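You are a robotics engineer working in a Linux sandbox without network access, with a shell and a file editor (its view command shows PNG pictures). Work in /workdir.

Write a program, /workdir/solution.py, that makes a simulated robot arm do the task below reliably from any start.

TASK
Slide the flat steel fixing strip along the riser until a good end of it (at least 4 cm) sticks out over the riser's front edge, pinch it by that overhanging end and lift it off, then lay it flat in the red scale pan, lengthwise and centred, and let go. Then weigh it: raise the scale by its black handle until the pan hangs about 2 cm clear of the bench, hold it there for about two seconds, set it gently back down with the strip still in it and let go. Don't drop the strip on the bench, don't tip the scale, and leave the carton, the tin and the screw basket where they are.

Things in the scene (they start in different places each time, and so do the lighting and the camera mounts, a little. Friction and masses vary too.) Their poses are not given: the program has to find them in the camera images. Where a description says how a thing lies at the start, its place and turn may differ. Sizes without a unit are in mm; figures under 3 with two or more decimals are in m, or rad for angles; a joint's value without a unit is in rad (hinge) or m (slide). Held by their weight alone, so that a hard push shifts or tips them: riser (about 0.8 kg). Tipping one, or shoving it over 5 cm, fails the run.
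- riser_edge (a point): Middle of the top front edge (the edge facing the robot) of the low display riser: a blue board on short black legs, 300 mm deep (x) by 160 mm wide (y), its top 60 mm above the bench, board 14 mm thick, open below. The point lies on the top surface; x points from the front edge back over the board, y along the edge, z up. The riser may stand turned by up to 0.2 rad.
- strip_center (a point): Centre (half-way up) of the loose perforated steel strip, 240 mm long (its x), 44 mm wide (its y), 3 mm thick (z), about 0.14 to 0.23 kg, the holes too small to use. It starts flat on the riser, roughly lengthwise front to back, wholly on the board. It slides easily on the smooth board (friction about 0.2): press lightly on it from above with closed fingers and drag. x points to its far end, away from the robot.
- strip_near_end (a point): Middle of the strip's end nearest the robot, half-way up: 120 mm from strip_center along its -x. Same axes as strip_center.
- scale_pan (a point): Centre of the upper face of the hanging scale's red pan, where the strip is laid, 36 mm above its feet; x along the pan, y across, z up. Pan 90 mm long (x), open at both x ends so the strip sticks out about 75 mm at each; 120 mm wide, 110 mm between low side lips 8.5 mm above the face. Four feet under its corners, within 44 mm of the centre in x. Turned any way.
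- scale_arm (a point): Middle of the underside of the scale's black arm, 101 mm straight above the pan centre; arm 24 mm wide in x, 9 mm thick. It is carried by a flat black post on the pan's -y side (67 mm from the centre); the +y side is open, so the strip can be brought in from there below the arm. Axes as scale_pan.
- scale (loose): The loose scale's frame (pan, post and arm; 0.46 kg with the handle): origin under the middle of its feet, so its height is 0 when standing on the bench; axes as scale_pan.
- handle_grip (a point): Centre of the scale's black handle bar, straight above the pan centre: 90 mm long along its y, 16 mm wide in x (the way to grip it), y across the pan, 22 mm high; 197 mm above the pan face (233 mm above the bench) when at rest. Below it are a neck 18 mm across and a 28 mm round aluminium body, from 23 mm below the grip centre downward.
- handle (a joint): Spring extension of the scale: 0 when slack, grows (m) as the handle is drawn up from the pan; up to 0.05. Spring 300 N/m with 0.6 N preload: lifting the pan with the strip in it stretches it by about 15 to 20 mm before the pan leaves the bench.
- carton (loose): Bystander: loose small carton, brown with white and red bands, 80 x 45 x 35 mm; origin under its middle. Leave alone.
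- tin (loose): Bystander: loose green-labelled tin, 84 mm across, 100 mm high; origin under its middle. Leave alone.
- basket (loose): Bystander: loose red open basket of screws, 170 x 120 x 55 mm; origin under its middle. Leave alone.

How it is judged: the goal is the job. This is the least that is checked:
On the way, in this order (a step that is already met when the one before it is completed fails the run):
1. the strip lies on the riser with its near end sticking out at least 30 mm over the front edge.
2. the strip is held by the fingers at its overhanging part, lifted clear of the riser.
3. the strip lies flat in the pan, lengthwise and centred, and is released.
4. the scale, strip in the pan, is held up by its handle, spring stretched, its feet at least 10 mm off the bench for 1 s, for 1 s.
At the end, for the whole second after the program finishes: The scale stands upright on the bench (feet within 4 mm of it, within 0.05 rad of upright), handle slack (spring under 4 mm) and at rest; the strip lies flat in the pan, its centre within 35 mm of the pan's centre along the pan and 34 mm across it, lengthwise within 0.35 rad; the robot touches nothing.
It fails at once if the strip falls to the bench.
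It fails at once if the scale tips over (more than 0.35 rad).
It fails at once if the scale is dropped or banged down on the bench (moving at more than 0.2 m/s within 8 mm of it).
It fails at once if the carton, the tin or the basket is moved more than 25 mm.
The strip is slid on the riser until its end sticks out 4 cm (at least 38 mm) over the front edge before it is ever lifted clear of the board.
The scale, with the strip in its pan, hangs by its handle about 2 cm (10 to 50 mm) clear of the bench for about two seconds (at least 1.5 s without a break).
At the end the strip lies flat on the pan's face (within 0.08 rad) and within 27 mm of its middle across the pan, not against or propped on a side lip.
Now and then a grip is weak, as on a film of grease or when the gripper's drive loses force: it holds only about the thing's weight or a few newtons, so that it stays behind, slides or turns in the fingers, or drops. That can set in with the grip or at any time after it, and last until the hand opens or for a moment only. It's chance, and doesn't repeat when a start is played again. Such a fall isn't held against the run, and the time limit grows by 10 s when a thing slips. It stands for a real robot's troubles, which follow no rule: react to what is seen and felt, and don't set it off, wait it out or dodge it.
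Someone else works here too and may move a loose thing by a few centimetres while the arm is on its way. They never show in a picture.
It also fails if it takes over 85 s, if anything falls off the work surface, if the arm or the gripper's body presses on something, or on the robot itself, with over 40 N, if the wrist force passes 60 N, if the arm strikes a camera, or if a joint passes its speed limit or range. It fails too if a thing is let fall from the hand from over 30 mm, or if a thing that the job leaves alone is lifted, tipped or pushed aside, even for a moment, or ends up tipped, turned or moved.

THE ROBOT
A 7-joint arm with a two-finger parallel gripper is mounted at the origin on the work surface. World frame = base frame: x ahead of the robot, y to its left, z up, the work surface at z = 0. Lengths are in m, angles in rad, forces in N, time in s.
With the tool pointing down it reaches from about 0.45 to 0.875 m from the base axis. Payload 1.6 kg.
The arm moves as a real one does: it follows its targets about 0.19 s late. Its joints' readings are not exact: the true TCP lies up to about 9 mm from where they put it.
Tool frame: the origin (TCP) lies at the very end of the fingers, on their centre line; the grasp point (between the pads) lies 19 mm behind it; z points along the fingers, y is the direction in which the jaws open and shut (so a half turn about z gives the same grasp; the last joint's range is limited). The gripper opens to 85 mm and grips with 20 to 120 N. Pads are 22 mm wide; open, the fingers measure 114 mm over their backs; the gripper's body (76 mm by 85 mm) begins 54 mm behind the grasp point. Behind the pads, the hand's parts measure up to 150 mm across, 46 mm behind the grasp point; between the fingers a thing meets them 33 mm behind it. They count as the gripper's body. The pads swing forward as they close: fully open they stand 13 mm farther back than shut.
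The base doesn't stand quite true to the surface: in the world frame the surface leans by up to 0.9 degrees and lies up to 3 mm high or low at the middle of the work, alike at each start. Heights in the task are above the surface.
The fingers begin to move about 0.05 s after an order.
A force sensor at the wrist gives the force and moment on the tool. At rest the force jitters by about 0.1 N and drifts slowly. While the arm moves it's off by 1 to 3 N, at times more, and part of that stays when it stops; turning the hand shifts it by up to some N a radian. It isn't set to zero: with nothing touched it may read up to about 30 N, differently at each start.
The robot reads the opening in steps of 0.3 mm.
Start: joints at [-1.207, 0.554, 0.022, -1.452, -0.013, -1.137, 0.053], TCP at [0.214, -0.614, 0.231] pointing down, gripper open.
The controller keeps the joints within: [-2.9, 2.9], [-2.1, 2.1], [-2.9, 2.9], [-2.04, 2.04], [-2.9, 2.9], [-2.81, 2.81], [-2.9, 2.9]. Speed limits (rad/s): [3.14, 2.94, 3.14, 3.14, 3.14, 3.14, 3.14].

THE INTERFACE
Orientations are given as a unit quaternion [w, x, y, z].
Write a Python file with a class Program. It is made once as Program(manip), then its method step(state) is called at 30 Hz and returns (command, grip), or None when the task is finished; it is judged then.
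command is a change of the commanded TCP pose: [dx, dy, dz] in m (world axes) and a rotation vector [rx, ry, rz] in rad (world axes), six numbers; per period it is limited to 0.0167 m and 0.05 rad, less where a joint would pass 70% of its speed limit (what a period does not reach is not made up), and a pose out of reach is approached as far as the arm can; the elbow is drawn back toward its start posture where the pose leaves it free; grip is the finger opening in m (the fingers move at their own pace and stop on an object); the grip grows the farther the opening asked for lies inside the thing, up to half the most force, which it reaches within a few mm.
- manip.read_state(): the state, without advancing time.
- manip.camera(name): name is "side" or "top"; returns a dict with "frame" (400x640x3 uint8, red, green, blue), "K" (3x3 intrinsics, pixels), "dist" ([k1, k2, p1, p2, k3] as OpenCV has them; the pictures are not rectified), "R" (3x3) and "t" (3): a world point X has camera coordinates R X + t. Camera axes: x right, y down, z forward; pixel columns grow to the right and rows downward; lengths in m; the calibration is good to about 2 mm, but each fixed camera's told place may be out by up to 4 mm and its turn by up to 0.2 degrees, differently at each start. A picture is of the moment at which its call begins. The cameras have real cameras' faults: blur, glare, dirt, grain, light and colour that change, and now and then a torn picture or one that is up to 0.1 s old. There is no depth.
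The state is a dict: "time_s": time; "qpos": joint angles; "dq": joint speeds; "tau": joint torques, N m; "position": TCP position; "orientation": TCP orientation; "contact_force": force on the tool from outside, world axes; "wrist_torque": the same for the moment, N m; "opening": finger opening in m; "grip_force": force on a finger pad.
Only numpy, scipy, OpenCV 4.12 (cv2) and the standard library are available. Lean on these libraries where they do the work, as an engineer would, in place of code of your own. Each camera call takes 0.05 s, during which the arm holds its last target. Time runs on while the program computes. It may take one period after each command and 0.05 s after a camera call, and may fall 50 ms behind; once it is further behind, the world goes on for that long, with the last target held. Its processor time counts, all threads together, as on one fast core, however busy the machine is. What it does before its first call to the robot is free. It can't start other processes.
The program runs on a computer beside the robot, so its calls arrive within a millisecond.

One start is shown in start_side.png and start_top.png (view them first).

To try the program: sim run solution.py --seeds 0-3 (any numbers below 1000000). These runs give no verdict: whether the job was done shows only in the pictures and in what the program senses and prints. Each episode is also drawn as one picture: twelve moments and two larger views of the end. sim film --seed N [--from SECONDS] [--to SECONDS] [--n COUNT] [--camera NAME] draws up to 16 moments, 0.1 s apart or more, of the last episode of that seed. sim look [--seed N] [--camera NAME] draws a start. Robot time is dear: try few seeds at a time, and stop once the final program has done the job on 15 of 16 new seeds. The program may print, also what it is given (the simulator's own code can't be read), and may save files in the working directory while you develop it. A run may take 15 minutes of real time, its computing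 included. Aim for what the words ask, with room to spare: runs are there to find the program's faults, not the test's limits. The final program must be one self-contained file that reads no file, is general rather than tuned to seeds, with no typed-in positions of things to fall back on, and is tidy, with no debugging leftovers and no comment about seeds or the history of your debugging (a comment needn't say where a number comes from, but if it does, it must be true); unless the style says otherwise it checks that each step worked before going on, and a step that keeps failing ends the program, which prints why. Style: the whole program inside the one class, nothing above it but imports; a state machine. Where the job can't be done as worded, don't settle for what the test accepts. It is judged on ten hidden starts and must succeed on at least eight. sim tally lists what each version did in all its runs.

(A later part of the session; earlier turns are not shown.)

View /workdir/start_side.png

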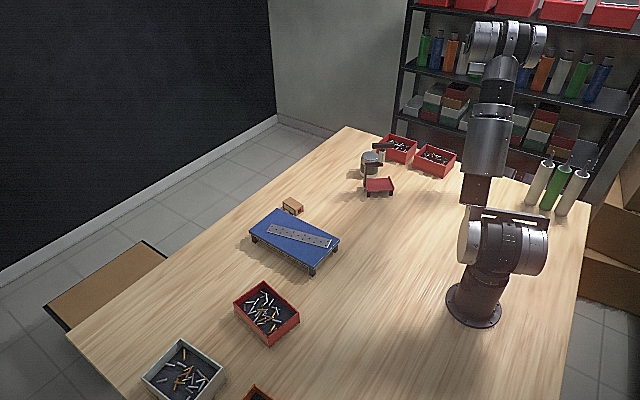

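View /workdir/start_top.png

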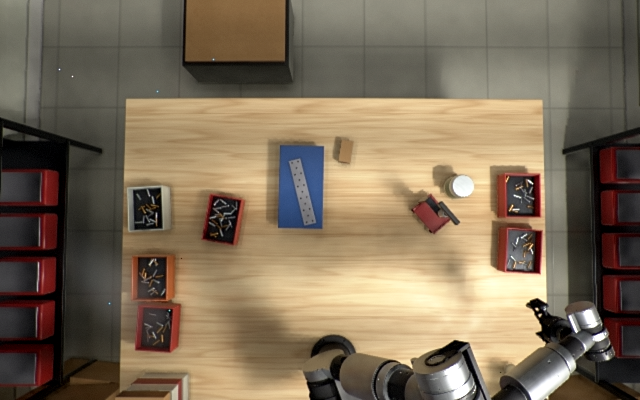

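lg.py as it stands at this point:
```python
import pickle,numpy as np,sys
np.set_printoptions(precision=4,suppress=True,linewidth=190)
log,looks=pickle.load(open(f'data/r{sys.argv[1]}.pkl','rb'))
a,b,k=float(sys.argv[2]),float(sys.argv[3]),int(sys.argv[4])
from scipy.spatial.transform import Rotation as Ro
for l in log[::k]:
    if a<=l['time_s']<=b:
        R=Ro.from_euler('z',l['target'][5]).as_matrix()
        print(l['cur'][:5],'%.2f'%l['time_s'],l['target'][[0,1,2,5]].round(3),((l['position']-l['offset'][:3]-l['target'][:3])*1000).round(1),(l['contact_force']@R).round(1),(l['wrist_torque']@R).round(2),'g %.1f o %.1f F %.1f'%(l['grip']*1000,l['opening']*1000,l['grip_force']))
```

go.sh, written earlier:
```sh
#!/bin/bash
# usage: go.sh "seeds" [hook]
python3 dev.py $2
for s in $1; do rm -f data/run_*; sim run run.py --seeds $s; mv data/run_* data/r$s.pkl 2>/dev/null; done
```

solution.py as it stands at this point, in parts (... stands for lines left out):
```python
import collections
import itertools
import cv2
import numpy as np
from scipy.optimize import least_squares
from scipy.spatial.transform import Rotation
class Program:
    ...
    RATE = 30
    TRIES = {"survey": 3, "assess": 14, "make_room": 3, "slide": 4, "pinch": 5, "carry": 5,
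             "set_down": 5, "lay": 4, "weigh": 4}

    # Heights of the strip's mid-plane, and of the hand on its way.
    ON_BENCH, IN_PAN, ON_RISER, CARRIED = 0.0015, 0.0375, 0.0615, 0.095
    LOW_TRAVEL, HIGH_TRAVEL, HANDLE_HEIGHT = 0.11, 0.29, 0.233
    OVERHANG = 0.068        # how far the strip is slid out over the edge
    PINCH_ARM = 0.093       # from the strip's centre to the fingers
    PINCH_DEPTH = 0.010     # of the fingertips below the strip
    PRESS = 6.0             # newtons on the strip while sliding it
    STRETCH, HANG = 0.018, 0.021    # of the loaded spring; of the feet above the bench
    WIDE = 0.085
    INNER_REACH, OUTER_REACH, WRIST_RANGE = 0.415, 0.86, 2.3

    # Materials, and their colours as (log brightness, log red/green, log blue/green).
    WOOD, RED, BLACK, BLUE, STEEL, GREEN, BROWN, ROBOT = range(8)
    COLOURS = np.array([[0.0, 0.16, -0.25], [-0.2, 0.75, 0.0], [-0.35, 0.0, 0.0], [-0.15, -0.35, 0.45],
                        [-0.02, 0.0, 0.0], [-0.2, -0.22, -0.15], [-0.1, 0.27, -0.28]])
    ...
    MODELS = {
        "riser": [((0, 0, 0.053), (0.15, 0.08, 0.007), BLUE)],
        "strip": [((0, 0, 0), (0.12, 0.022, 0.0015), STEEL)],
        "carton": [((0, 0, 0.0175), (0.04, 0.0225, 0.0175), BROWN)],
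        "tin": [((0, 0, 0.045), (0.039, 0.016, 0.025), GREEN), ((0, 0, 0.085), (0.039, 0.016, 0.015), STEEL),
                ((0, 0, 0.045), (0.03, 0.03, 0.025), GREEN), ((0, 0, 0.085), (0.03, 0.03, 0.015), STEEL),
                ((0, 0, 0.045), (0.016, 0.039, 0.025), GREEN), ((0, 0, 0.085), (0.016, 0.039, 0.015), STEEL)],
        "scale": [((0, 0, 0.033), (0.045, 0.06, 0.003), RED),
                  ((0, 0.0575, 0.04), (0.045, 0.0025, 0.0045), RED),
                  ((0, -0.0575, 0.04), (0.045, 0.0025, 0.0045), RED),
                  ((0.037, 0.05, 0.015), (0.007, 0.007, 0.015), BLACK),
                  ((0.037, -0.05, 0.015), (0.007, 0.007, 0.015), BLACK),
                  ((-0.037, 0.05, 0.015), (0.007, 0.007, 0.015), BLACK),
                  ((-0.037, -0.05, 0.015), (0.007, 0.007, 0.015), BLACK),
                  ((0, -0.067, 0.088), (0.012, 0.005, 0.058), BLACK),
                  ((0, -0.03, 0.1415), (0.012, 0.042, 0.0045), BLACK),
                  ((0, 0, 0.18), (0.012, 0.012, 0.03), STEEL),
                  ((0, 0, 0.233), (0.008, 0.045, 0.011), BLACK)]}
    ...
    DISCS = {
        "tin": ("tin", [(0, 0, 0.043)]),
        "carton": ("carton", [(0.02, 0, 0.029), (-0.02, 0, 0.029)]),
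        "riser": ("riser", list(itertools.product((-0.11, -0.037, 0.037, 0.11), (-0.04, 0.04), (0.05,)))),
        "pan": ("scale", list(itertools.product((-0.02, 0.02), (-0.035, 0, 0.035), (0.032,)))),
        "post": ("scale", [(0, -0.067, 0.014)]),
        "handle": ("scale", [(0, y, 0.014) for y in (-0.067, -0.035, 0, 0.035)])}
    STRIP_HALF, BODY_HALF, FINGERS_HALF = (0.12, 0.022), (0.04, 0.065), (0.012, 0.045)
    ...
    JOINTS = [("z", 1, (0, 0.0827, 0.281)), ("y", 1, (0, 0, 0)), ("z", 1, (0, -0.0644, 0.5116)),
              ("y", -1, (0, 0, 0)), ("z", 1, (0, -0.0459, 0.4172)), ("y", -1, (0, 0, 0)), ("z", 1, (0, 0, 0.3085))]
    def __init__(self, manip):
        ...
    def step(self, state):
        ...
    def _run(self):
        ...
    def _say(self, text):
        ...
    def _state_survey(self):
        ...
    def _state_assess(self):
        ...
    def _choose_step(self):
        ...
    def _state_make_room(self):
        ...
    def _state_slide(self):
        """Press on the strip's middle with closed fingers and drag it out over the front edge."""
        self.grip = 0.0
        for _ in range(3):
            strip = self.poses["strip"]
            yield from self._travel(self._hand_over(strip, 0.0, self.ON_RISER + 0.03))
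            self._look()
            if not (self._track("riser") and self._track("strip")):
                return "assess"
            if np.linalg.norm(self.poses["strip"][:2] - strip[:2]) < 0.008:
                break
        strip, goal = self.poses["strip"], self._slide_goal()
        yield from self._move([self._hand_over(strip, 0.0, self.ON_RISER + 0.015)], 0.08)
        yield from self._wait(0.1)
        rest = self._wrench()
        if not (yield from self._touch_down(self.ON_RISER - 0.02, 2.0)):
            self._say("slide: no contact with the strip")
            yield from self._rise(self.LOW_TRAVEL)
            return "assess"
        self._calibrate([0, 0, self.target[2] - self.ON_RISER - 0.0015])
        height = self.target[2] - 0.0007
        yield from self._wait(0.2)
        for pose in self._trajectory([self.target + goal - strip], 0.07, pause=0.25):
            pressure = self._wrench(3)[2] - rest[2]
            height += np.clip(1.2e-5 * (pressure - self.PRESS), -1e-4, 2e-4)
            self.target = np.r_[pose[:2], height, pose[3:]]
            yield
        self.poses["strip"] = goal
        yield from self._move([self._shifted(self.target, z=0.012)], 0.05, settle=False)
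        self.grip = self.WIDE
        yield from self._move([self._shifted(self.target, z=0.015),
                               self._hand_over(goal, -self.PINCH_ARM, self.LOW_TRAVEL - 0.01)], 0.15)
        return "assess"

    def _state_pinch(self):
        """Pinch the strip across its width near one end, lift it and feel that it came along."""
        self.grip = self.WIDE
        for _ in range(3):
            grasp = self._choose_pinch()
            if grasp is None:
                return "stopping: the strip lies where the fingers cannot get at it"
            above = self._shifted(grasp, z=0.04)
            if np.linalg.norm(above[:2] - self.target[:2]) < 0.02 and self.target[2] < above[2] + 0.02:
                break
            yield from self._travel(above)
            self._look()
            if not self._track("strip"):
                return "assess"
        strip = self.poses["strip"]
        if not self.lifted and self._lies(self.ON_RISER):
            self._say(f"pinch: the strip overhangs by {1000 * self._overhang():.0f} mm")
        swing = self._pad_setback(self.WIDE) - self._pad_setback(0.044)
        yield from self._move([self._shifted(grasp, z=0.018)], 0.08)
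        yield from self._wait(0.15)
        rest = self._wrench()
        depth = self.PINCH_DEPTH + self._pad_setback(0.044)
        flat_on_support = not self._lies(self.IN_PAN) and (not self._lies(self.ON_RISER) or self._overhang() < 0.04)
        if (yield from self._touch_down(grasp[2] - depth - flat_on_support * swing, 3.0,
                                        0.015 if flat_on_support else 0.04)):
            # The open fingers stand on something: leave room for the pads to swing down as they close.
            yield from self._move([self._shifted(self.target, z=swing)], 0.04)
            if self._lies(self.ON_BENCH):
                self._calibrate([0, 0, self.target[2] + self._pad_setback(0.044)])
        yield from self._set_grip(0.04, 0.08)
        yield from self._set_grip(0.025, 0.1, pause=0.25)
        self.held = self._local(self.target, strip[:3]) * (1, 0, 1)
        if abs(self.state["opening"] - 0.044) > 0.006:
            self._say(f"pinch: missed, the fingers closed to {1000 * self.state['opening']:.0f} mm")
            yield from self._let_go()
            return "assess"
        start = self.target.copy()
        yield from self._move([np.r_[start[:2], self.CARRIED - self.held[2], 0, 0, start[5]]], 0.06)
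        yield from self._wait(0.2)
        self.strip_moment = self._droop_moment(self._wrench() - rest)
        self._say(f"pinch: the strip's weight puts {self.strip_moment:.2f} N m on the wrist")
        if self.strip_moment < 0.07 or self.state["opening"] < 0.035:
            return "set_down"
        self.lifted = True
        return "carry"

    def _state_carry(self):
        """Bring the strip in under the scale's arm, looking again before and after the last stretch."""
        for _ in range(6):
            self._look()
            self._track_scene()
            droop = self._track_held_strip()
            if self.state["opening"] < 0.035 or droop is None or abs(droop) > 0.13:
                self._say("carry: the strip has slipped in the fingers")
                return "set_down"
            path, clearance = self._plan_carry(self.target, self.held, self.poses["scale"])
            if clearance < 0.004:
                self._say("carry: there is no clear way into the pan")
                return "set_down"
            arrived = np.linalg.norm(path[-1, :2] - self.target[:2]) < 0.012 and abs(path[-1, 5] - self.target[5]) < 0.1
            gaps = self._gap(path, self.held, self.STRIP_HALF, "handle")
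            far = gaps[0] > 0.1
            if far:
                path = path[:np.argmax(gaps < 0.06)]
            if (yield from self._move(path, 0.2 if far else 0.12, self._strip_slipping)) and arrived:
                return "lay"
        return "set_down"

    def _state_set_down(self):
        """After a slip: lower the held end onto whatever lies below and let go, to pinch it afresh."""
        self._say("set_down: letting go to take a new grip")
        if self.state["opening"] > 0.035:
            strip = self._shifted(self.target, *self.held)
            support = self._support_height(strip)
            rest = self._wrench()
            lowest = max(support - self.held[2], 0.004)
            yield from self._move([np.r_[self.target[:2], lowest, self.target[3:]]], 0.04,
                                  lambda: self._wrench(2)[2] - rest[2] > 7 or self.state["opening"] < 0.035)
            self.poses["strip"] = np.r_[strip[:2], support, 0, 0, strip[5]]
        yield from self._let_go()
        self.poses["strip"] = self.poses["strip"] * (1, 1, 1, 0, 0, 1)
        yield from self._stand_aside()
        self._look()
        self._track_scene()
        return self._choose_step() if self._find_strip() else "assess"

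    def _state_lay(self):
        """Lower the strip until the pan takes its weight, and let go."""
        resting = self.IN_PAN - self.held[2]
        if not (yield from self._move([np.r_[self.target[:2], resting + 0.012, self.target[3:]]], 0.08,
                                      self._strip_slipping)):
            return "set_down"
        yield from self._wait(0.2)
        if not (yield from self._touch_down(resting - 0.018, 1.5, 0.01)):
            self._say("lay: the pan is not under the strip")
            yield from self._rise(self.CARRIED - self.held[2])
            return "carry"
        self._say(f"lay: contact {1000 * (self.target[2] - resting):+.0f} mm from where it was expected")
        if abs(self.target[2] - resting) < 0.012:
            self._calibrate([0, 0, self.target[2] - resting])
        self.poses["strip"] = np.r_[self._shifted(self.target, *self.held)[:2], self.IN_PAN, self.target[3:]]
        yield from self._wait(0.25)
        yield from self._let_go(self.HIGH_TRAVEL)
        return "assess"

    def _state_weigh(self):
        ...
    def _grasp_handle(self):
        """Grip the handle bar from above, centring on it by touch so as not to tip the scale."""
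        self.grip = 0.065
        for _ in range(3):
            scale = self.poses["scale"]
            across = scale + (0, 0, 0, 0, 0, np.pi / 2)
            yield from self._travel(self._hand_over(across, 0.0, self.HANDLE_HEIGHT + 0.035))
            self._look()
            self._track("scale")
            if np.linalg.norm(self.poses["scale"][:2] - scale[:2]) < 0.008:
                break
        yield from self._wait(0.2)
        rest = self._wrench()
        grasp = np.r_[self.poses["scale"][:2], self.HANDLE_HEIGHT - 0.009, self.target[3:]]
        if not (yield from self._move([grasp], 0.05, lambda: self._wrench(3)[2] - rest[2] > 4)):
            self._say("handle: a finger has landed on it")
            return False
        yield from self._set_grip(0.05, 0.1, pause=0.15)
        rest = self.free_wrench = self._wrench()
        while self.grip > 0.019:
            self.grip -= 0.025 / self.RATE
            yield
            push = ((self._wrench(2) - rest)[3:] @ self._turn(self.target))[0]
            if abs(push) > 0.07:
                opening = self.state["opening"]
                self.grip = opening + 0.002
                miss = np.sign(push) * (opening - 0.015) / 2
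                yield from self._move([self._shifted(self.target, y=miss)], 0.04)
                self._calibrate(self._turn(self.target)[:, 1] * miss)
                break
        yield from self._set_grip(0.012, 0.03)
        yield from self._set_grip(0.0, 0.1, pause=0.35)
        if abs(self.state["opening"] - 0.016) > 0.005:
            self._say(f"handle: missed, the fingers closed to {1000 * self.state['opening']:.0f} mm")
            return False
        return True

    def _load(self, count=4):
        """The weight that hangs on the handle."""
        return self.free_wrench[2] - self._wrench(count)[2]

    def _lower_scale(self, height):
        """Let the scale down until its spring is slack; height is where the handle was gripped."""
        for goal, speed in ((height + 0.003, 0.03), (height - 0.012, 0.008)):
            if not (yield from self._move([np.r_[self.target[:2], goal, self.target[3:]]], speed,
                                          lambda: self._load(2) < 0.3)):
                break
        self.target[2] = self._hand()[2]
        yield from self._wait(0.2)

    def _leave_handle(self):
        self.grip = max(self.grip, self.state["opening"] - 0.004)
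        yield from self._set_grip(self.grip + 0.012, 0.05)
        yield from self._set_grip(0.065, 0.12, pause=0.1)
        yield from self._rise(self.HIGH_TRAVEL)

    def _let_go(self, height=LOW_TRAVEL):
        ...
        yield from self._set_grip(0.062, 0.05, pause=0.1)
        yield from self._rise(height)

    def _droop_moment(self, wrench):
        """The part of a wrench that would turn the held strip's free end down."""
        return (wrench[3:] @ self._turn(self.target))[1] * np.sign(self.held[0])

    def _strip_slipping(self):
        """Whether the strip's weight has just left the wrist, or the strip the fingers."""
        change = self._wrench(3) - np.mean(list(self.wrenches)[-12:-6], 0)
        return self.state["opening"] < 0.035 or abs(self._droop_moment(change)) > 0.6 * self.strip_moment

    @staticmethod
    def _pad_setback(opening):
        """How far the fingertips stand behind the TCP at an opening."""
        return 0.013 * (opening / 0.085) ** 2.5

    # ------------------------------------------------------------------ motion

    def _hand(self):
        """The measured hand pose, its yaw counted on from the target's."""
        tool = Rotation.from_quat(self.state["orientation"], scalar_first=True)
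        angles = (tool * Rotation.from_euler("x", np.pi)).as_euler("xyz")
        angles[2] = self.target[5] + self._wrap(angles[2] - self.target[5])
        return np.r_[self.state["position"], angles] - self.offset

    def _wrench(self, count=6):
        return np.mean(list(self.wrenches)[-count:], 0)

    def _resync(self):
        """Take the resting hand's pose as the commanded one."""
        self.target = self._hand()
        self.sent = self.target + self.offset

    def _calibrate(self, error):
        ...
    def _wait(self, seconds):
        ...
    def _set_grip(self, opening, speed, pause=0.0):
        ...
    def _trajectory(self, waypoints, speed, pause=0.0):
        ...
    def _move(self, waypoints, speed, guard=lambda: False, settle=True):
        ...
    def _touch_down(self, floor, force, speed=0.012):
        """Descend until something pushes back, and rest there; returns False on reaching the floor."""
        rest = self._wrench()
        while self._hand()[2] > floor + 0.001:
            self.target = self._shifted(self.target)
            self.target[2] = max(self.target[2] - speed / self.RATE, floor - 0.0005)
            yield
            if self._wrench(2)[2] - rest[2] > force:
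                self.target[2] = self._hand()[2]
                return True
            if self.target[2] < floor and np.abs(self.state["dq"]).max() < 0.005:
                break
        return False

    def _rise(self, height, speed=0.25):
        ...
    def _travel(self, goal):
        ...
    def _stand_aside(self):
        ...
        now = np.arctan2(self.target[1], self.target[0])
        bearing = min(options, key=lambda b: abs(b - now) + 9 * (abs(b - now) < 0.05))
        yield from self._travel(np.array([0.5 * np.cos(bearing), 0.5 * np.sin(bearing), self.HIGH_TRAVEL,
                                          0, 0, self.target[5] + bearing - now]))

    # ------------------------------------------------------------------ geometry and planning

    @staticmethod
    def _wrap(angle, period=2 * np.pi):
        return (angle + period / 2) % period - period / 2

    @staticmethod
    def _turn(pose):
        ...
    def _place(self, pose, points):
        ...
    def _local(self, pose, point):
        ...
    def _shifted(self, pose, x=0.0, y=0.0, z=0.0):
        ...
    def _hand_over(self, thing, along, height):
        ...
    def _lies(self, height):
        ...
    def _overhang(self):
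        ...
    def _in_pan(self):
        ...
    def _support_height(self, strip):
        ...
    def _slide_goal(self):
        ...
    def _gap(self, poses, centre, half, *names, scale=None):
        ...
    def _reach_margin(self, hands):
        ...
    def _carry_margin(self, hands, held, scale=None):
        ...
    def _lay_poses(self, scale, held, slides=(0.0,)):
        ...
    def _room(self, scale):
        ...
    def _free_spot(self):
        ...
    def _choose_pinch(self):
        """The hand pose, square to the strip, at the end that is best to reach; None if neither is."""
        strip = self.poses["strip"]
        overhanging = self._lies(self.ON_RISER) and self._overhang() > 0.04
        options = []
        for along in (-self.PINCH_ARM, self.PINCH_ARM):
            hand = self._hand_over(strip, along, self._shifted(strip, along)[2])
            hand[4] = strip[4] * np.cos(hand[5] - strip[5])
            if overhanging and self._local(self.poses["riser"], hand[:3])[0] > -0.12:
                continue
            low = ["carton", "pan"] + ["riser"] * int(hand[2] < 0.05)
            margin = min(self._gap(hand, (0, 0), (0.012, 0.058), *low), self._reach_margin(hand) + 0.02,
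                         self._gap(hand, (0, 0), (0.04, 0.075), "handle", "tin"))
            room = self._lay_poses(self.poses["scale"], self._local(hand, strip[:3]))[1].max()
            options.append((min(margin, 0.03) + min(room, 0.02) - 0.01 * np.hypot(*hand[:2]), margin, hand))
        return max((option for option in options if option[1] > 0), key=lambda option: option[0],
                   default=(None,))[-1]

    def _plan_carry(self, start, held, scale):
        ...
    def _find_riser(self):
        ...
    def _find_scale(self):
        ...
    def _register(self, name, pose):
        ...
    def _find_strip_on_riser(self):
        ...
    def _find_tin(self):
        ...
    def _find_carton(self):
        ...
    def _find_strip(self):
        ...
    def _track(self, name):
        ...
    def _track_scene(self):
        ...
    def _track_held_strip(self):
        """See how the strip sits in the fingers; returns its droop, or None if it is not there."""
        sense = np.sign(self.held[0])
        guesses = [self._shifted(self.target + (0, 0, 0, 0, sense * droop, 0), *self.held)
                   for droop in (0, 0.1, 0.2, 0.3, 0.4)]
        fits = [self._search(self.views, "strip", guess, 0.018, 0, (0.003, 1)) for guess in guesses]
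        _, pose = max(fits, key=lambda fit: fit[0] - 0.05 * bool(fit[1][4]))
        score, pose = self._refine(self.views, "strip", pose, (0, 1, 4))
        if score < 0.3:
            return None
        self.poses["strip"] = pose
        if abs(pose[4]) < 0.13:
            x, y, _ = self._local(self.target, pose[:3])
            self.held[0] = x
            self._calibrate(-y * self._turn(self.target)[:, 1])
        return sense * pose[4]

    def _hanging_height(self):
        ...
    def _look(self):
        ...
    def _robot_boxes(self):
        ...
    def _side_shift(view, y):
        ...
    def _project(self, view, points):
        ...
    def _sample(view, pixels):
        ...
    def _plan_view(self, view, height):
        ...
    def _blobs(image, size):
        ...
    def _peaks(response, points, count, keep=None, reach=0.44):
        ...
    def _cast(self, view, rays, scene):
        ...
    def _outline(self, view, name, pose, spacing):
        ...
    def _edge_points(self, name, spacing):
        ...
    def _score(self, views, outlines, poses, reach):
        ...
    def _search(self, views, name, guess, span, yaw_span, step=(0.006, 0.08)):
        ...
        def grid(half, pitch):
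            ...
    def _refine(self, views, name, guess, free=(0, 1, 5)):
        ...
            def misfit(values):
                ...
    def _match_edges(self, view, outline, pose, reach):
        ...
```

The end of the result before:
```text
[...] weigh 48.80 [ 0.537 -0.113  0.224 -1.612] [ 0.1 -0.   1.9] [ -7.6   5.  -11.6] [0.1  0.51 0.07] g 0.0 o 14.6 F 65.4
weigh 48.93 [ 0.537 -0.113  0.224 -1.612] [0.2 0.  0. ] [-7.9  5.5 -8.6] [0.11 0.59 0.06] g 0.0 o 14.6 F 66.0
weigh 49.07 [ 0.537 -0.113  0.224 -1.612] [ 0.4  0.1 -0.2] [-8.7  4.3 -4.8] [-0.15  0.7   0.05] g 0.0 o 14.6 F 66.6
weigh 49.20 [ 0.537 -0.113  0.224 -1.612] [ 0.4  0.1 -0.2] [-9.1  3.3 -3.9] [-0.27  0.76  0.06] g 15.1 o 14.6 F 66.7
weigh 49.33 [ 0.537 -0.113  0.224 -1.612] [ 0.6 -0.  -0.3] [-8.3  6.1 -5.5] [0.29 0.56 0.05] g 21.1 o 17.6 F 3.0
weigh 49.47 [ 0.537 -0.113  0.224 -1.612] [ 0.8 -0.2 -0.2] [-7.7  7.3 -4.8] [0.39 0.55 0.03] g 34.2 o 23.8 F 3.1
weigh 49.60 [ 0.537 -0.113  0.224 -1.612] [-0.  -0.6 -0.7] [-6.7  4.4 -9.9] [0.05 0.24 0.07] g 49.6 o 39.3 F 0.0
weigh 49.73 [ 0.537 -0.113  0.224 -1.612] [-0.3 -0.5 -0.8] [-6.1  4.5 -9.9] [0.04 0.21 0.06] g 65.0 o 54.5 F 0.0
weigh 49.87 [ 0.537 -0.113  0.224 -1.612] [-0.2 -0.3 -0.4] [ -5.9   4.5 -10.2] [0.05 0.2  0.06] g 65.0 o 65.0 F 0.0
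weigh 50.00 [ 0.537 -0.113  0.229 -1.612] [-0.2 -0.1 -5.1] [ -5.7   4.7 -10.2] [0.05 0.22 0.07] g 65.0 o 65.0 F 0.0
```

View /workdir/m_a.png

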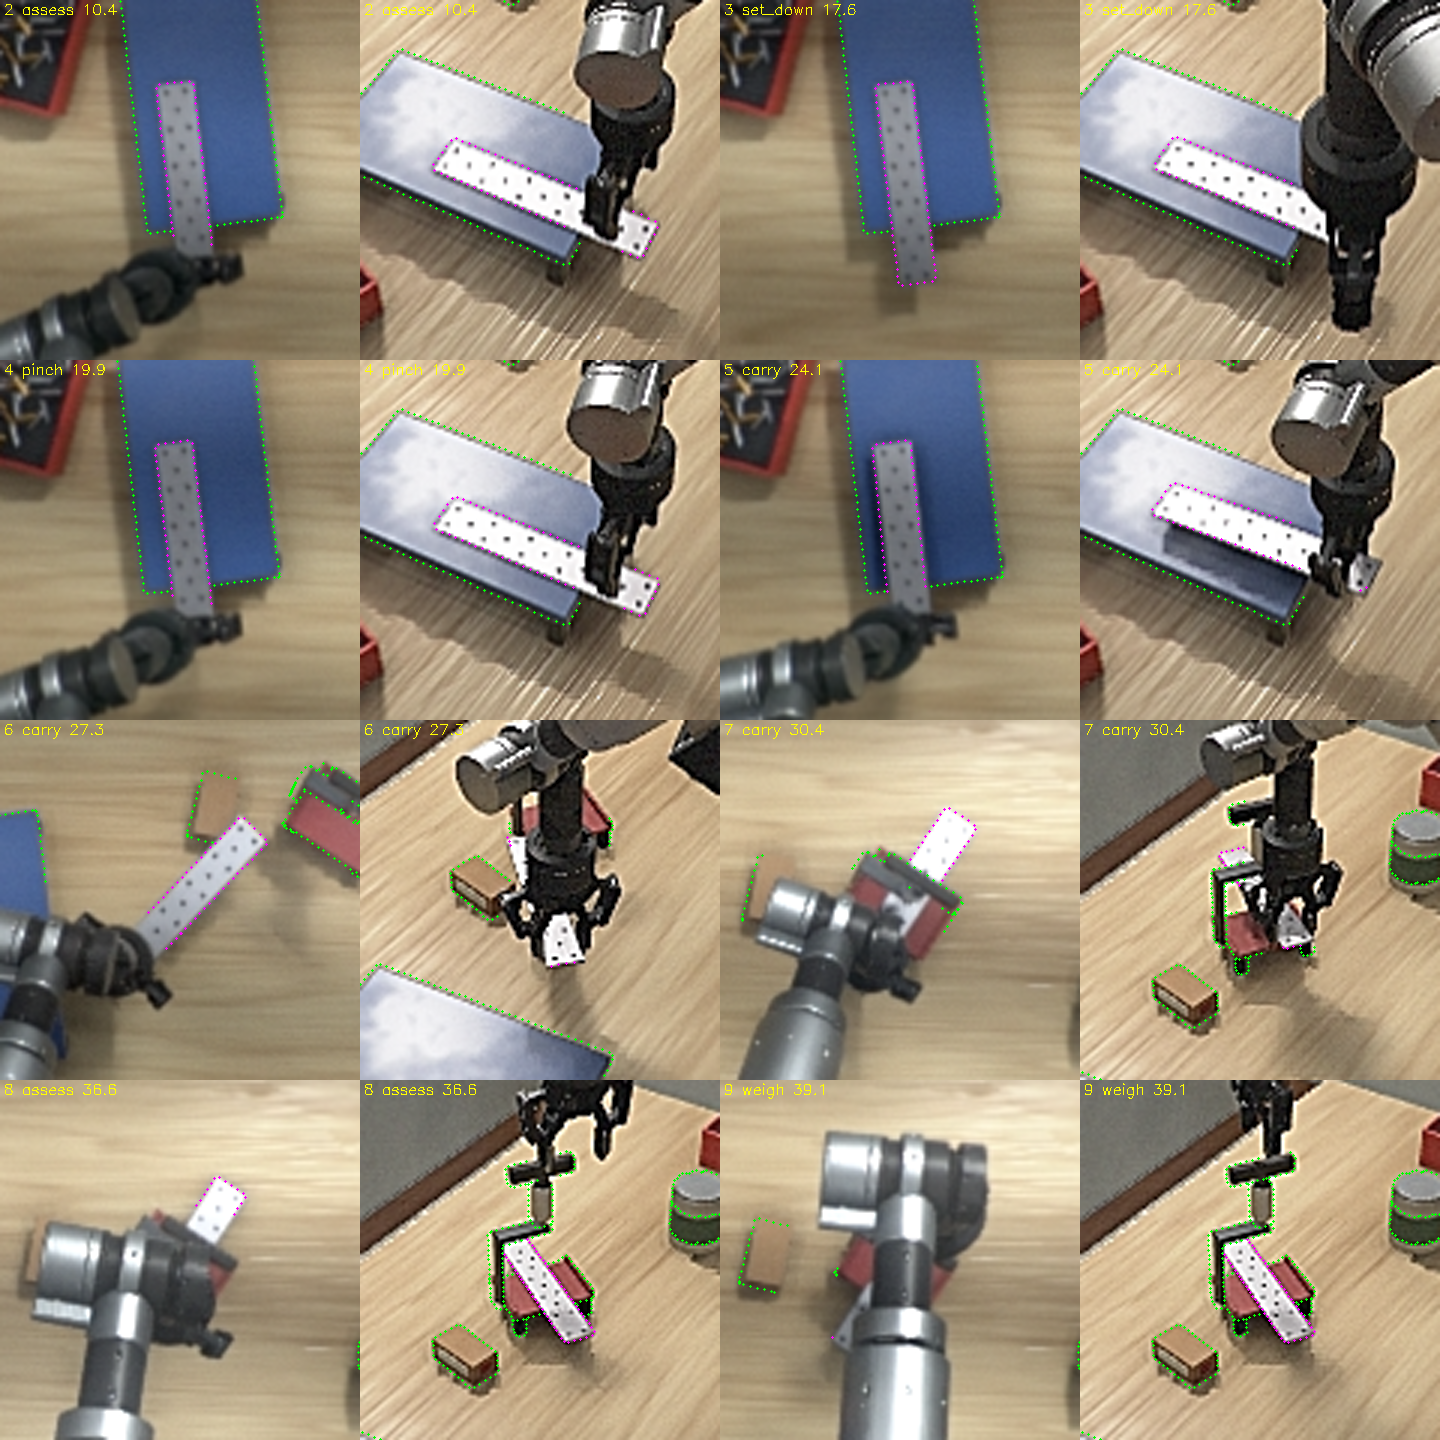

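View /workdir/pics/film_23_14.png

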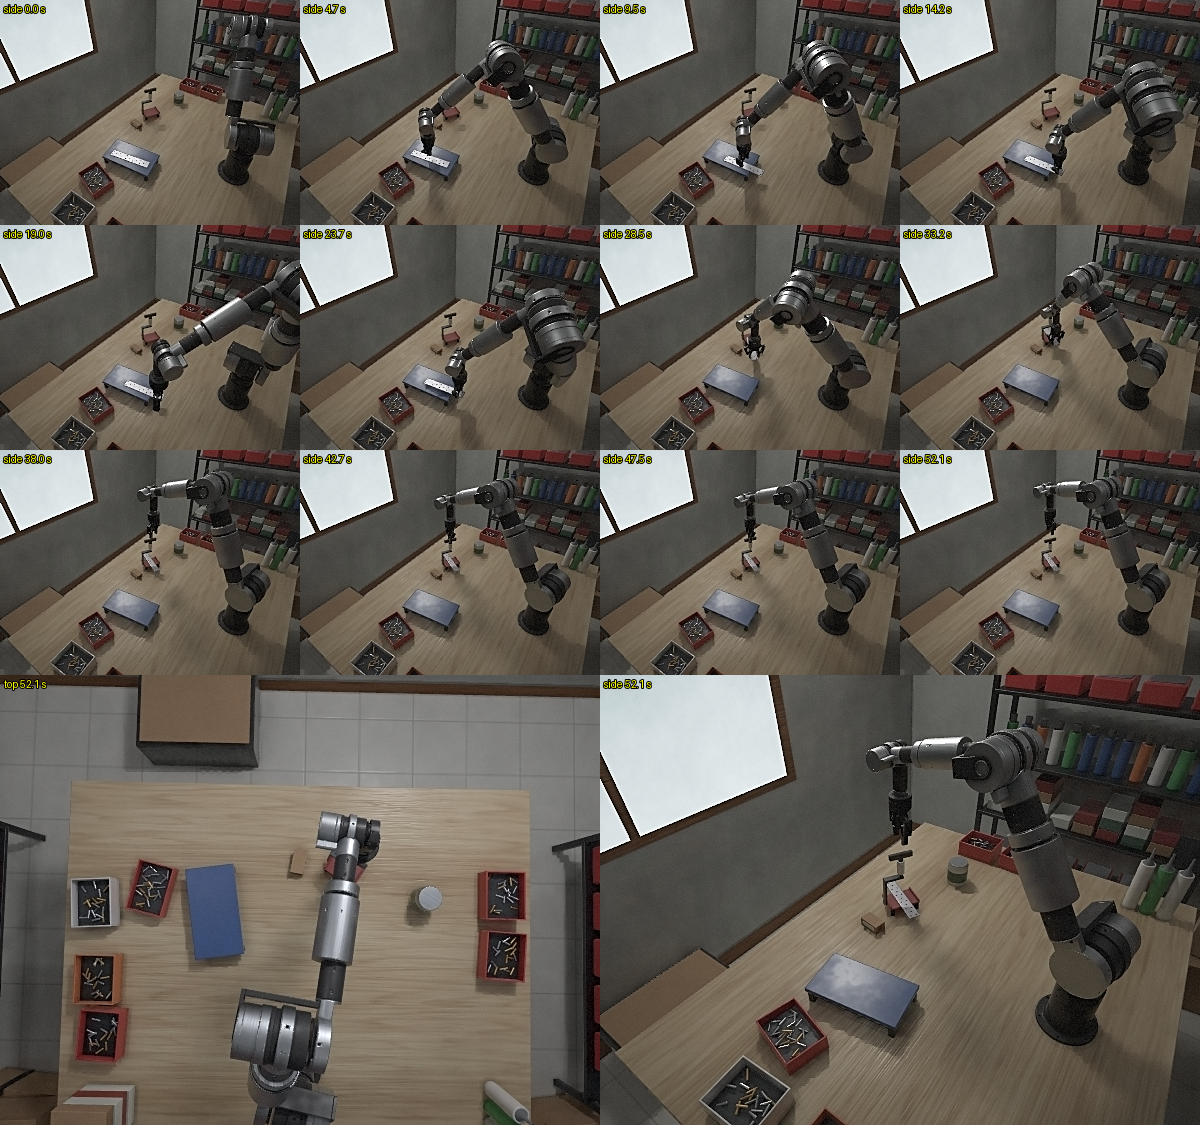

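```bash
cd /workdir; python3 - <<'E'
import re
s=open('solution.py').read()
def rep(a,b):
    global s
    assert s.count(a)==1,(s.count(a),a)
    s=s.replace(a,b)
def between(a,b,new):
    global s
    i=s.index(a); j=s.index(b,i); s=s[:i]+new+s[j:]
between("    def _lower_scale","    def _leave_handle",'''    def _lower_scale(self, height):
        """Let the scale down until its spring is slack; height is where the handle was gripped."""
        for goal, speed in ((height + 0.0015, 0.03), (height - 0.012, 0.008)):
            if self._load() > 2.4 and not (yield from self._move([self._at_height(goal)], speed,
                                                                 lambda: self._load(2) < 1.0)):
                self.target[2] = self._hand()[2]
                yield from self._wait(0.2)

''')
s=re.sub(r"np\.r_\[self\.target\[:2\], ([^\]]*?), self\.target\[3:\]\]",r"self._at_height(\1)",s)
rep("    def _wrench(self","""    def _at_height(self, height):
        return np.r_[self.target[:2], height, self.target[3:]]

    def _wrench(self""")
rep("""            self.target = self._shifted(self.target)
            self.target[2] = max(self.target[2] - speed / self.RATE, floor - 0.0005)
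""","""            self.target = self._at_height(max(self.target[2] - speed / self.RATE, floor - 0.0005))
""")
rep("""        yield from self._set_grip(0.012, 0.03)
        yield from self._set_grip(0.0, 0.1, pause=0.35)""","""        yield from self._set_grip(0.014, 0.035)
        self.target = self._shifted(self.target, z=0.0007)      # the pads swing down as they tighten
        yield from self._set_grip(0.0, 0.1, pause=0.25)""")
rep("""        for pose in self._trajectory([self.target + goal - strip], 0.07, pause=0.25):
            pressure = self._wrench(3)[2] - rest[2]
            height += np.clip(1.2e-5 * (pressure - self.PRESS), -1e-4, 2e-4)
            self.target = np.r_[pose[:2], height, pose[3:]]
            yield
        self.poses["strip"] = goal
""","""        start, change = self.target, goal - strip
        change[5] = self._wrap(change[5], np.pi)
        for pose in self._trajectory([start + change], 0.07, pause=0.25):
            force = (self._wrench(3) - rest)[:3]
            if np.hypot(*force[:2]) > 3.5 + 0.3 * force[2]:
                self._say("slide: the drag is too heavy")
                self._resync_to_hand()
                break
            height += np.clip(1.2e-5 * (force[2] - self.PRESS), -1e-4, 2e-4)
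            self.target = np.r_[pose[:2], height, pose[3:]]
            yield
        self.poses["strip"] = strip = strip + (self.target - start) * (1, 1, 0, 0, 0, 1)
        near_end = -self.PINCH_ARM * np.sign(np.cos(strip[5] - goal[5]))
""".replace("self._resync_to_hand()","self.target = self._hand()"))
rep("self._hand_over(goal, -self.PINCH_ARM, self.LOW_TRAVEL - 0.01)","self._hand_over(strip, near_end, self.LOW_TRAVEL - 0.01)")
rep("""        yield from self._move([np.r_[start[:2], self.CARRIED - self.held[2], 0, 0, start[5]]], 0.06)
        yield from self._wait(0.2)
        self.strip_moment = self._droop_moment(self._wrench() - rest)
        self._say(f"pinch: the strip's weight puts {self.strip_moment:.2f} N m on the wrist")
        if self.strip_moment < 0.07 or self.state["opening"] < 0.035:
            return "set_down"
""","""        if (yield from self._move([np.r_[start[:2], self.CARRIED - self.held[2], 0, 0, start[5]]], 0.07,
                                  self._grip_lost)):
            yield from self._wait(0.15)
        self.strip_moment = self._droop_moment(self._wrench() - rest)
        if self._grip_lost() or self.strip_moment < 0.07:
            self._say("pinch: the strip did not come along")
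            return "set_down"
""")
between("        for _ in range(6):\n            self._look()\n            self._track_scene()","    def _state_set_down",'''        for _ in range(10):
            self._look()
            self._track_scene()
            droop = self._track_held_strip()
            yield
            if self._grip_lost() or droop is None or abs(droop) > self.MOST_DROOP:
                self._say("carry: the strip has slipped in the fingers")
                return "set_down"
            path, clearance = self._plan_carry(self.target, self.held, self.poses["scale"])
            if clearance < 0.004:
                self._say("carry: there is no clear way into the pan")
                return "set_down"
            to_go = np.linalg.norm((np.vstack([self.target, path]) - path[-1]) * (1, 1, 0, 0, 0, 0.15), axis=1)
            gaps = self._gap(path, self.held, self.STRIP_HALF, "handle")
            if gaps[0] > 0.1:
                path, speed = path[:max(np.argmax(gaps < 0.06), 1)], 0.22
            elif to_go[0] > 0.09:
                path, speed = path[:np.argmax(to_go < 0.05)], 0.15
            else:
                path, speed = path if to_go[0] > 0.02 else path[-1:], 0.07
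            if not (yield from self._move(path, speed, self._strip_disturbed)):
                self.target = self._hand() * (1, 1, 0, 0, 0, 1) + (0, 0, self.target[2], 0, 0, 0)
                yield from self._wait(0.5)
            elif to_go[0] < 0.015:
                return "lay"
        return "set_down"

''')
rep("looking again before and after the last stretch","in stages with a fresh look after each")
rep("abs(pose[4]) < 0.13","abs(pose[4]) < self.MOST_DROOP")
rep("    PRESS = 6.0 ","    MOST_DROOP = 0.14       # the held strip sags a little in the soft pads; more is a slip\n    PRESS = 6.0 ")
between("    def _strip_slipping","    @staticmethod",'''    def _grip_lost(self):
        return self.state["opening"] < 0.035 or self.state["grip_force"] < 25

    def _strip_disturbed(self):
        """Whether the held strip has just slipped or run into something."""
        change = self._wrench(3) - np.mean(list(self.wrenches)[-12:-6], 0)
        return (self._grip_lost() or abs(self._droop_moment(change)) > max(0.6 * self.strip_moment, 0.09)
                or abs(change[5]) > 0.1)

''')
rep("self._strip_slipping)):\n            return \"set_down\"","self._strip_disturbed)):\n            return \"set_down\"")
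rep("""        for along in (-self.PINCH_ARM, self.PINCH_ARM):
            hand = self._hand_over(strip, along, self._shifted(strip, along)[2])
""","""        for along, turn in itertools.product((-self.PINCH_ARM, self.PINCH_ARM), (0, -np.pi, np.pi)):
            hand = self._hand_over(strip, along, self._shifted(strip, along)[2]) + (0, 0, 0, 0, 0, turn)
""")
rep("- 0.01 * np.hypot(*hand[:2]), margin","- 0.01 * np.hypot(*hand[:2]) - 0.001 * abs(turn),\n                            margin")
open('solution.py','w').write(s)
E
grep -n "np.r_\[self.target" solution.py
cat > h_drop.py <<'E'
if self.cur=='carry' and 't' not in mem and st['position'][1]<0.03: mem['t']=st['time_s']; print('HOOK drop')
if 't' in mem and st['time_s']<mem['t']+0.25: grip=0.06
E
./go.sh "3 4" h_drop.py
```

```text
438:        return np.r_[self.target[:2], height, self.target[3:]]
seed 3: stopped at 56.62 s: the program stopped with an error, or used up its computing time (56.62 s, 2.08 s of it while the program computed)
  peaks (forces smoothed over 0.04 s; joint_speed as a share of its limit): {'wrist_N': 13.37, 'joint_speed': 0.34}; upsets: ['scale was moved 25 mm at 3.5 s']
  printed:
    Traceback (most recent call last):
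      File "/workdir/run.py", line 1055, in step
        self.mem['dumped']=1; pickle.dump((self.log,self.looks),open(self.file,'wb'))
                              ~~~~~~~~~~~^^^^^^^^^^^^^^^^^^^^^^^^^^^^^^^^^^^^^^^^^^^^
    OSError: [Errno 27] File too large
      0.0 s  > survey
      0.8 s  > slide
      6.7 s     calib [ 0.      0.     -0.0025]
     10.6 s  > assess
     10.6 s     track scale True [-0.013  0.022  0.001]
     10.6 s     track strip True [ 0.005  0.002 -0.175]
     11.2 s  > pinch
     11.2 s  pinch: the strip overhangs by 60 mm
     15.0 s  > carry
     15.0 s     held [ 0.093 -0.     0.013] droop 0.082 offset [ 0.0002  0.0011 -0.0025]
    HOOK drop
     17.3 s     held [ 0.093 -0.     0.013] droop None offset [ 0.0002  0.0011 -0.0025]
     17.7 s  carry: the strip has slipped in the fingers
     17.7 s  > set_down
     17.7 s  set_down: letting go to take a new grip
     20.9 s  the strip is found at [ 0.779  0.018  0.002  0.     0.    -0.002]
     20.9 s  > pinch
     24.2 s     track strip True [-0.007  0.001 -0.005]
     28.4 s     calib [ 0.     0.    -0.001]
     31.2 s  > carry
     31.2 s     held [-0.0827  0.      0.004 ] droop 0.079 offset [ 0.0002  0.006  -0.0034]
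     32.9 s     held [-0.0916  0.      0.004 ] droop 0.058 offset [-0.0029  0.0006 -0.0034]
     35.5 s     held [-0.0807  0.      0.004 ] droop 0.101 offset [-0.0043  0.0006 -0.0034]
     37.0 s     held [-0.0789  0.      0.004 ] droop 0.114 offset [-0.0062  0.0008 -0.0034]
     37.8 s  > lay
     40.0 s  lay: contact +3 mm from where it was expected
     40.0 s     calib [0.     0.     0.0029]
     42.5 s  > assess
     43.0 s  the strip lies +1 mm along, -0 mm across, -0.03 rad in the pan
     43.0 s  > weigh
     48.1 s     calib [0.001  0.0092 0.    ]
     52.3 s  weigh: 7.2 N, feet 21 mm up
     56.2 s  > assess
     56.6 s  the strip lies +1 mm along, -1 mm across, -0.04 rad in the pan
     56.6 s  done: the strip is weighed and lies in the pan
seed 3 drawn, picture: /workdir/pics/film_25_3.png
1 run
seed 4: ran (23.62 s, 1.29 s of it while the program computed)
  peaks (forces smoothed over 0.04 s; joint_speed as a share of its limit): {'wrist_N': 12.29, 'joint_speed': 0.28}
  printed:
      0.0 s  > survey
      0.7 s  > slide
      6.8 s     calib [ 0.      0.     -0.0022]
     10.7 s  > assess
     10.7 s     track strip True [ 0.006 -0.002 -0.238]
     11.2 s  > pinch
     12.1 s  pinch: the strip overhangs by 58 mm
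     16.0 s  > carry
     16.0 s     held [0.0911 0.     0.013 ] droop 0.045 offset [ 0.0002  0.0004 -0.0022]
    HOOK drop
     18.3 s     held [0.1045 0.     0.013 ] droop 0.023 offset [ 0.0001  0.0118 -0.0022]
     18.7 s  carry: the strip has slipped in the fingers
     18.7 s  > set_down
     18.7 s  set_down: letting go to take a new grip
     21.6 s  the strip is found at [0.564 0.008 0.001 0.    0.    0.034]
     21.6 s  > pinch
     21.6 s  stopping: the strip lies where the fingers cannot get at it
seed 4 drawn, picture: /workdir/pics/film_26_4.png
1 run
```

View /workdir/pics/film_25_3.png

View /workdir/pics/film_26_4.png

```bash
cd /workdir; ls -la data/r*; python3 lg.py 4 7 9.5 6
```

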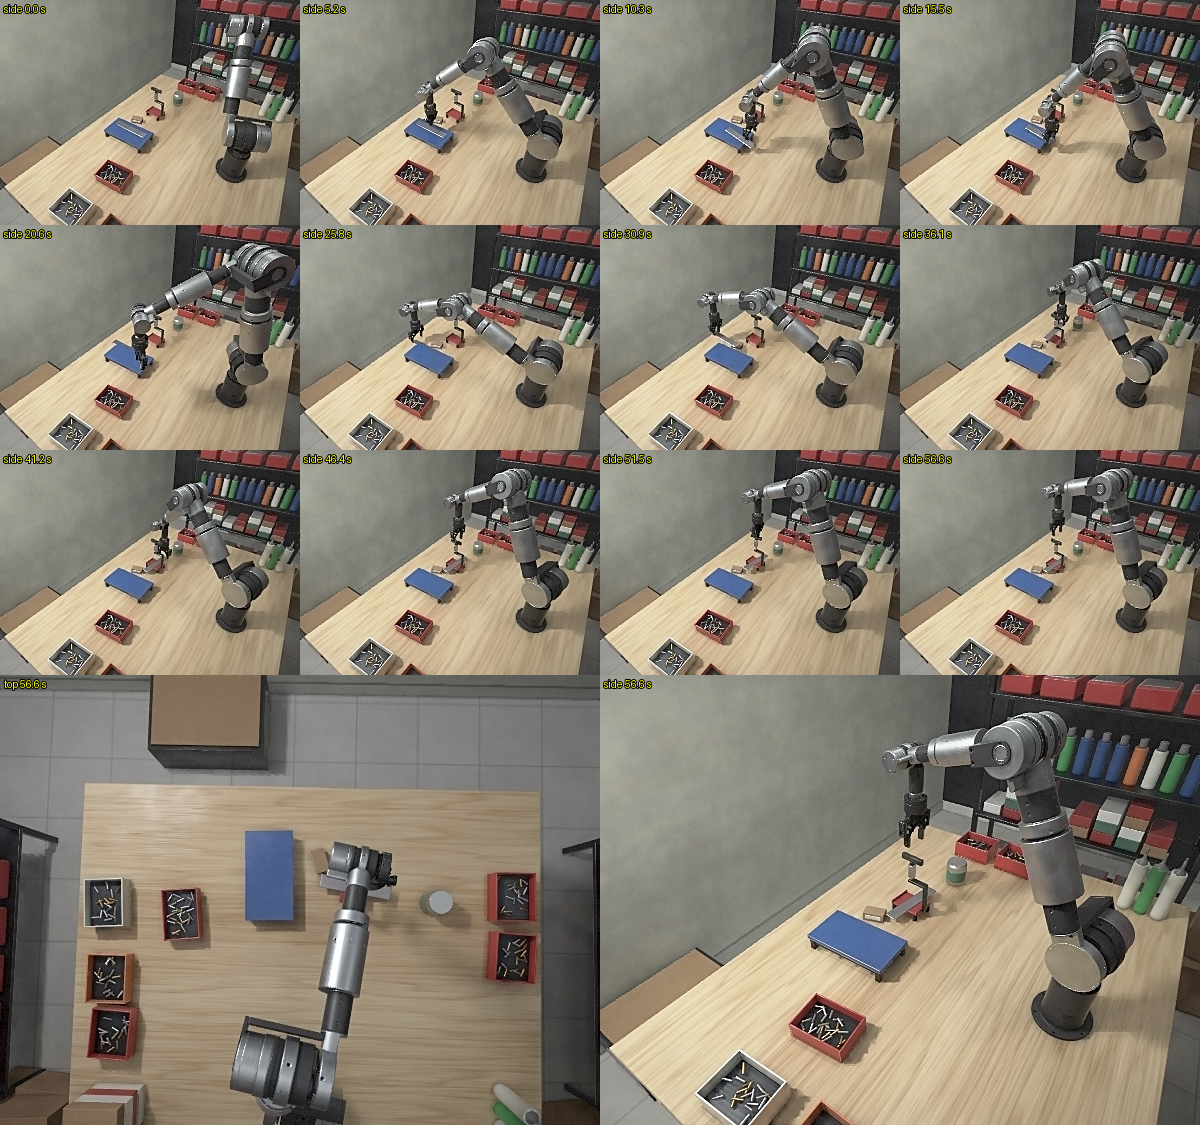

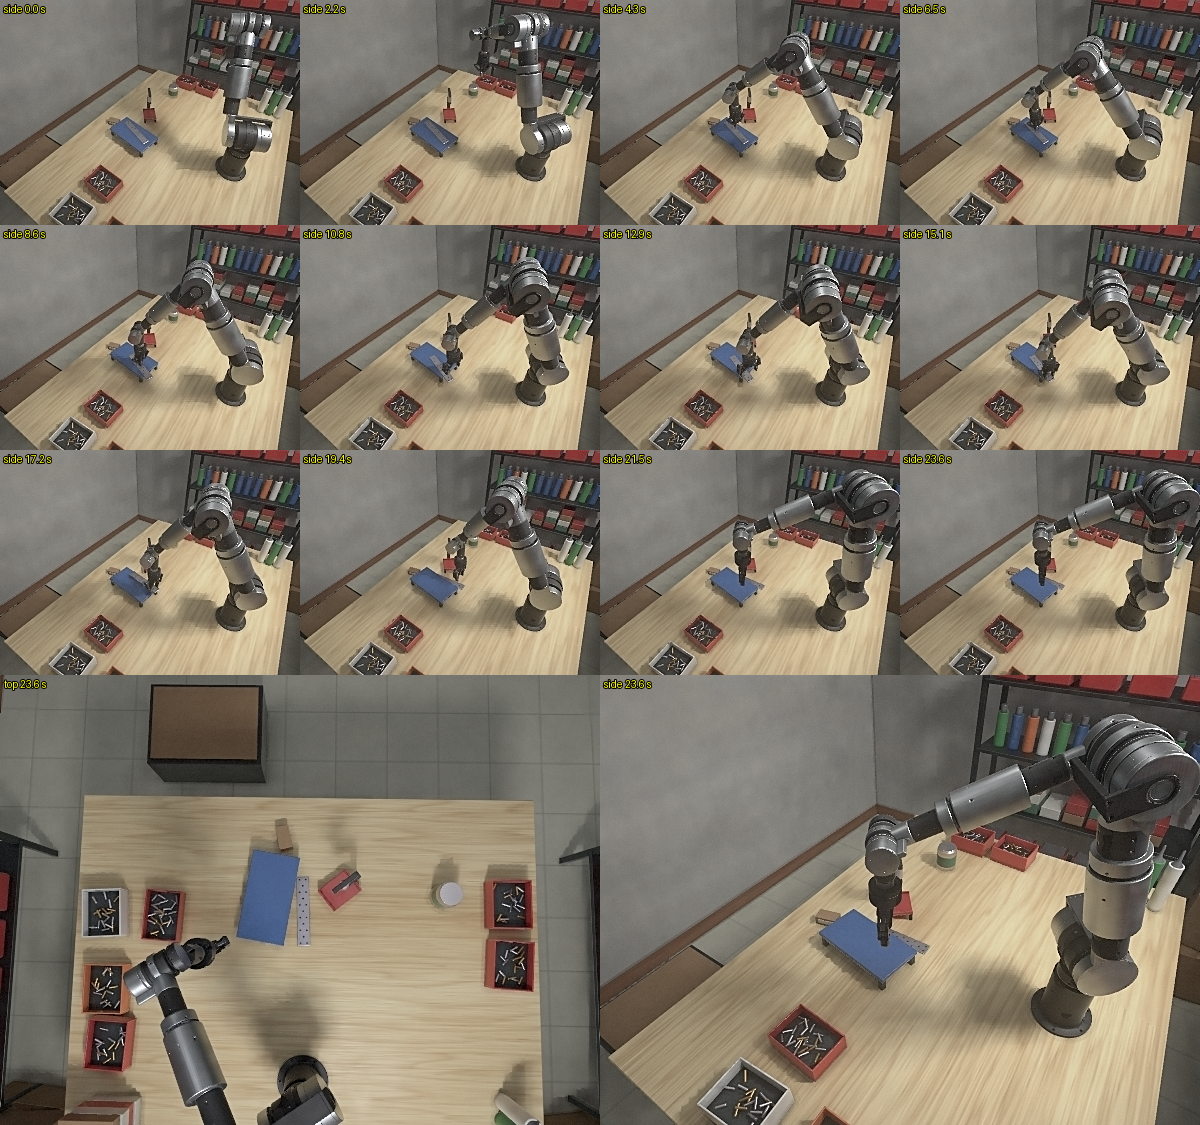

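```text
-rw-r--r-- 1 agent agent 56311510 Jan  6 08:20 data/r0.pkl
-rw-r--r-- 1 agent agent 46922131 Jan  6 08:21 data/r1.pkl
-rw-r--r-- 1 agent agent 56292317 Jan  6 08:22 data/r14.pkl
-rw-r--r-- 1 agent agent 51630417 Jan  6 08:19 data/r2.pkl
-rw-r--r-- 1 agent agent 67108864 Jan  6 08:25 data/r3.pkl
-rw-r--r-- 1 agent agent 32685411 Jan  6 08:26 data/r4.pkl
-rw-r--r-- 1 agent agent 60958507 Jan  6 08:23 data/r9.pkl
slide 7.08 [ 0.603  0.104  0.062 -0.366] [ 1.4 -0.8  0.9] [-4.4 -3.7 -0. ] [-0.1   0.09 -0.01] g 0.0 o 0.0 F 1.0
slide 7.28 [ 0.592  0.111  0.062 -0.344] [11.6 -7.5  0.8] [-2.3 -5.6 11. ] [-0.52 -0.28 -0.01] g 0.0 o -0.0 F 6.4
slide 7.47 [ 0.581  0.119  0.063 -0.321] [15.3 -9.1  0.5] [-2.6 -3.8  8.8] [-0.26 -0.33 -0.02] g 0.0 o -0.0 F 5.3
slide 7.67 [ 0.569  0.127  0.063 -0.298] [15.2 -8.9  0.3] [-2.6 -3.   7.2] [-0.22 -0.21 -0.01] g 0.0 o -0.0 F 4.5
slide 7.88 [ 0.558  0.135  0.063 -0.274] [14.9 -8.8  0.2] [-2.  -3.   6.2] [-0.19 -0.2  -0.  ] g 0.0 o -0.0 F 4.1
slide 8.07 [ 0.547  0.143  0.063 -0.251] [14.8 -8.7  0.2] [-3.3 -4.2  5.1] [-0.2  -0.2  -0.02] g 0.0 o -0.0 F 3.9
slide 8.28 [ 0.535  0.151  0.063 -0.228] [14.8 -8.6  0.2] [-3.4 -2.9  5.7] [-0.21 -0.19 -0.01] g 0.0 o -0.0 F 3.9
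slide 8.47 [ 0.524  0.159  0.063 -0.204] [14.8 -8.6  0.2] [-4.  -3.1  5.7] [-0.21 -0.18 -0.  ] g 0.0 o -0.0 F 3.9
slide 8.68 [ 0.516  0.165  0.064 -0.188] [11.2 -6.   0.2] [-3.  -3.4  5.2] [-0.19 -0.16 -0.01] g 0.0 o -0.0 F 3.8
slide 8.88 [ 0.516  0.165  0.064 -0.188] [ 3.5 -0.6  0.2] [-3.8 -3.2  4.1] [-0.18 -0.11 -0.03] g 0.0 o -0.0 F 3.1
slide 9.07 [ 0.516  0.165  0.065 -0.188] [ 2.2  0.2 -0.7] [-3.8 -3.1  2.3] [-0.11 -0.07 -0.02] g 0.0 o -0.0 F 2.2
slide 9.28 [ 0.516  0.165  0.073 -0.188] [ 0.1  0.2 -8.9] [-4.9 -3.  -2.5] [-0.1   0.15 -0.01] g 0.0 o 0.0 F 0.0
slide 9.47 [ 0.516  0.165  0.076 -0.188] [-1.  -0.3 -3.9] [-4.6 -2.1 -1.3] [-0.07  0.14 -0.02] g 85.0 o 0.0 F 0.0
```

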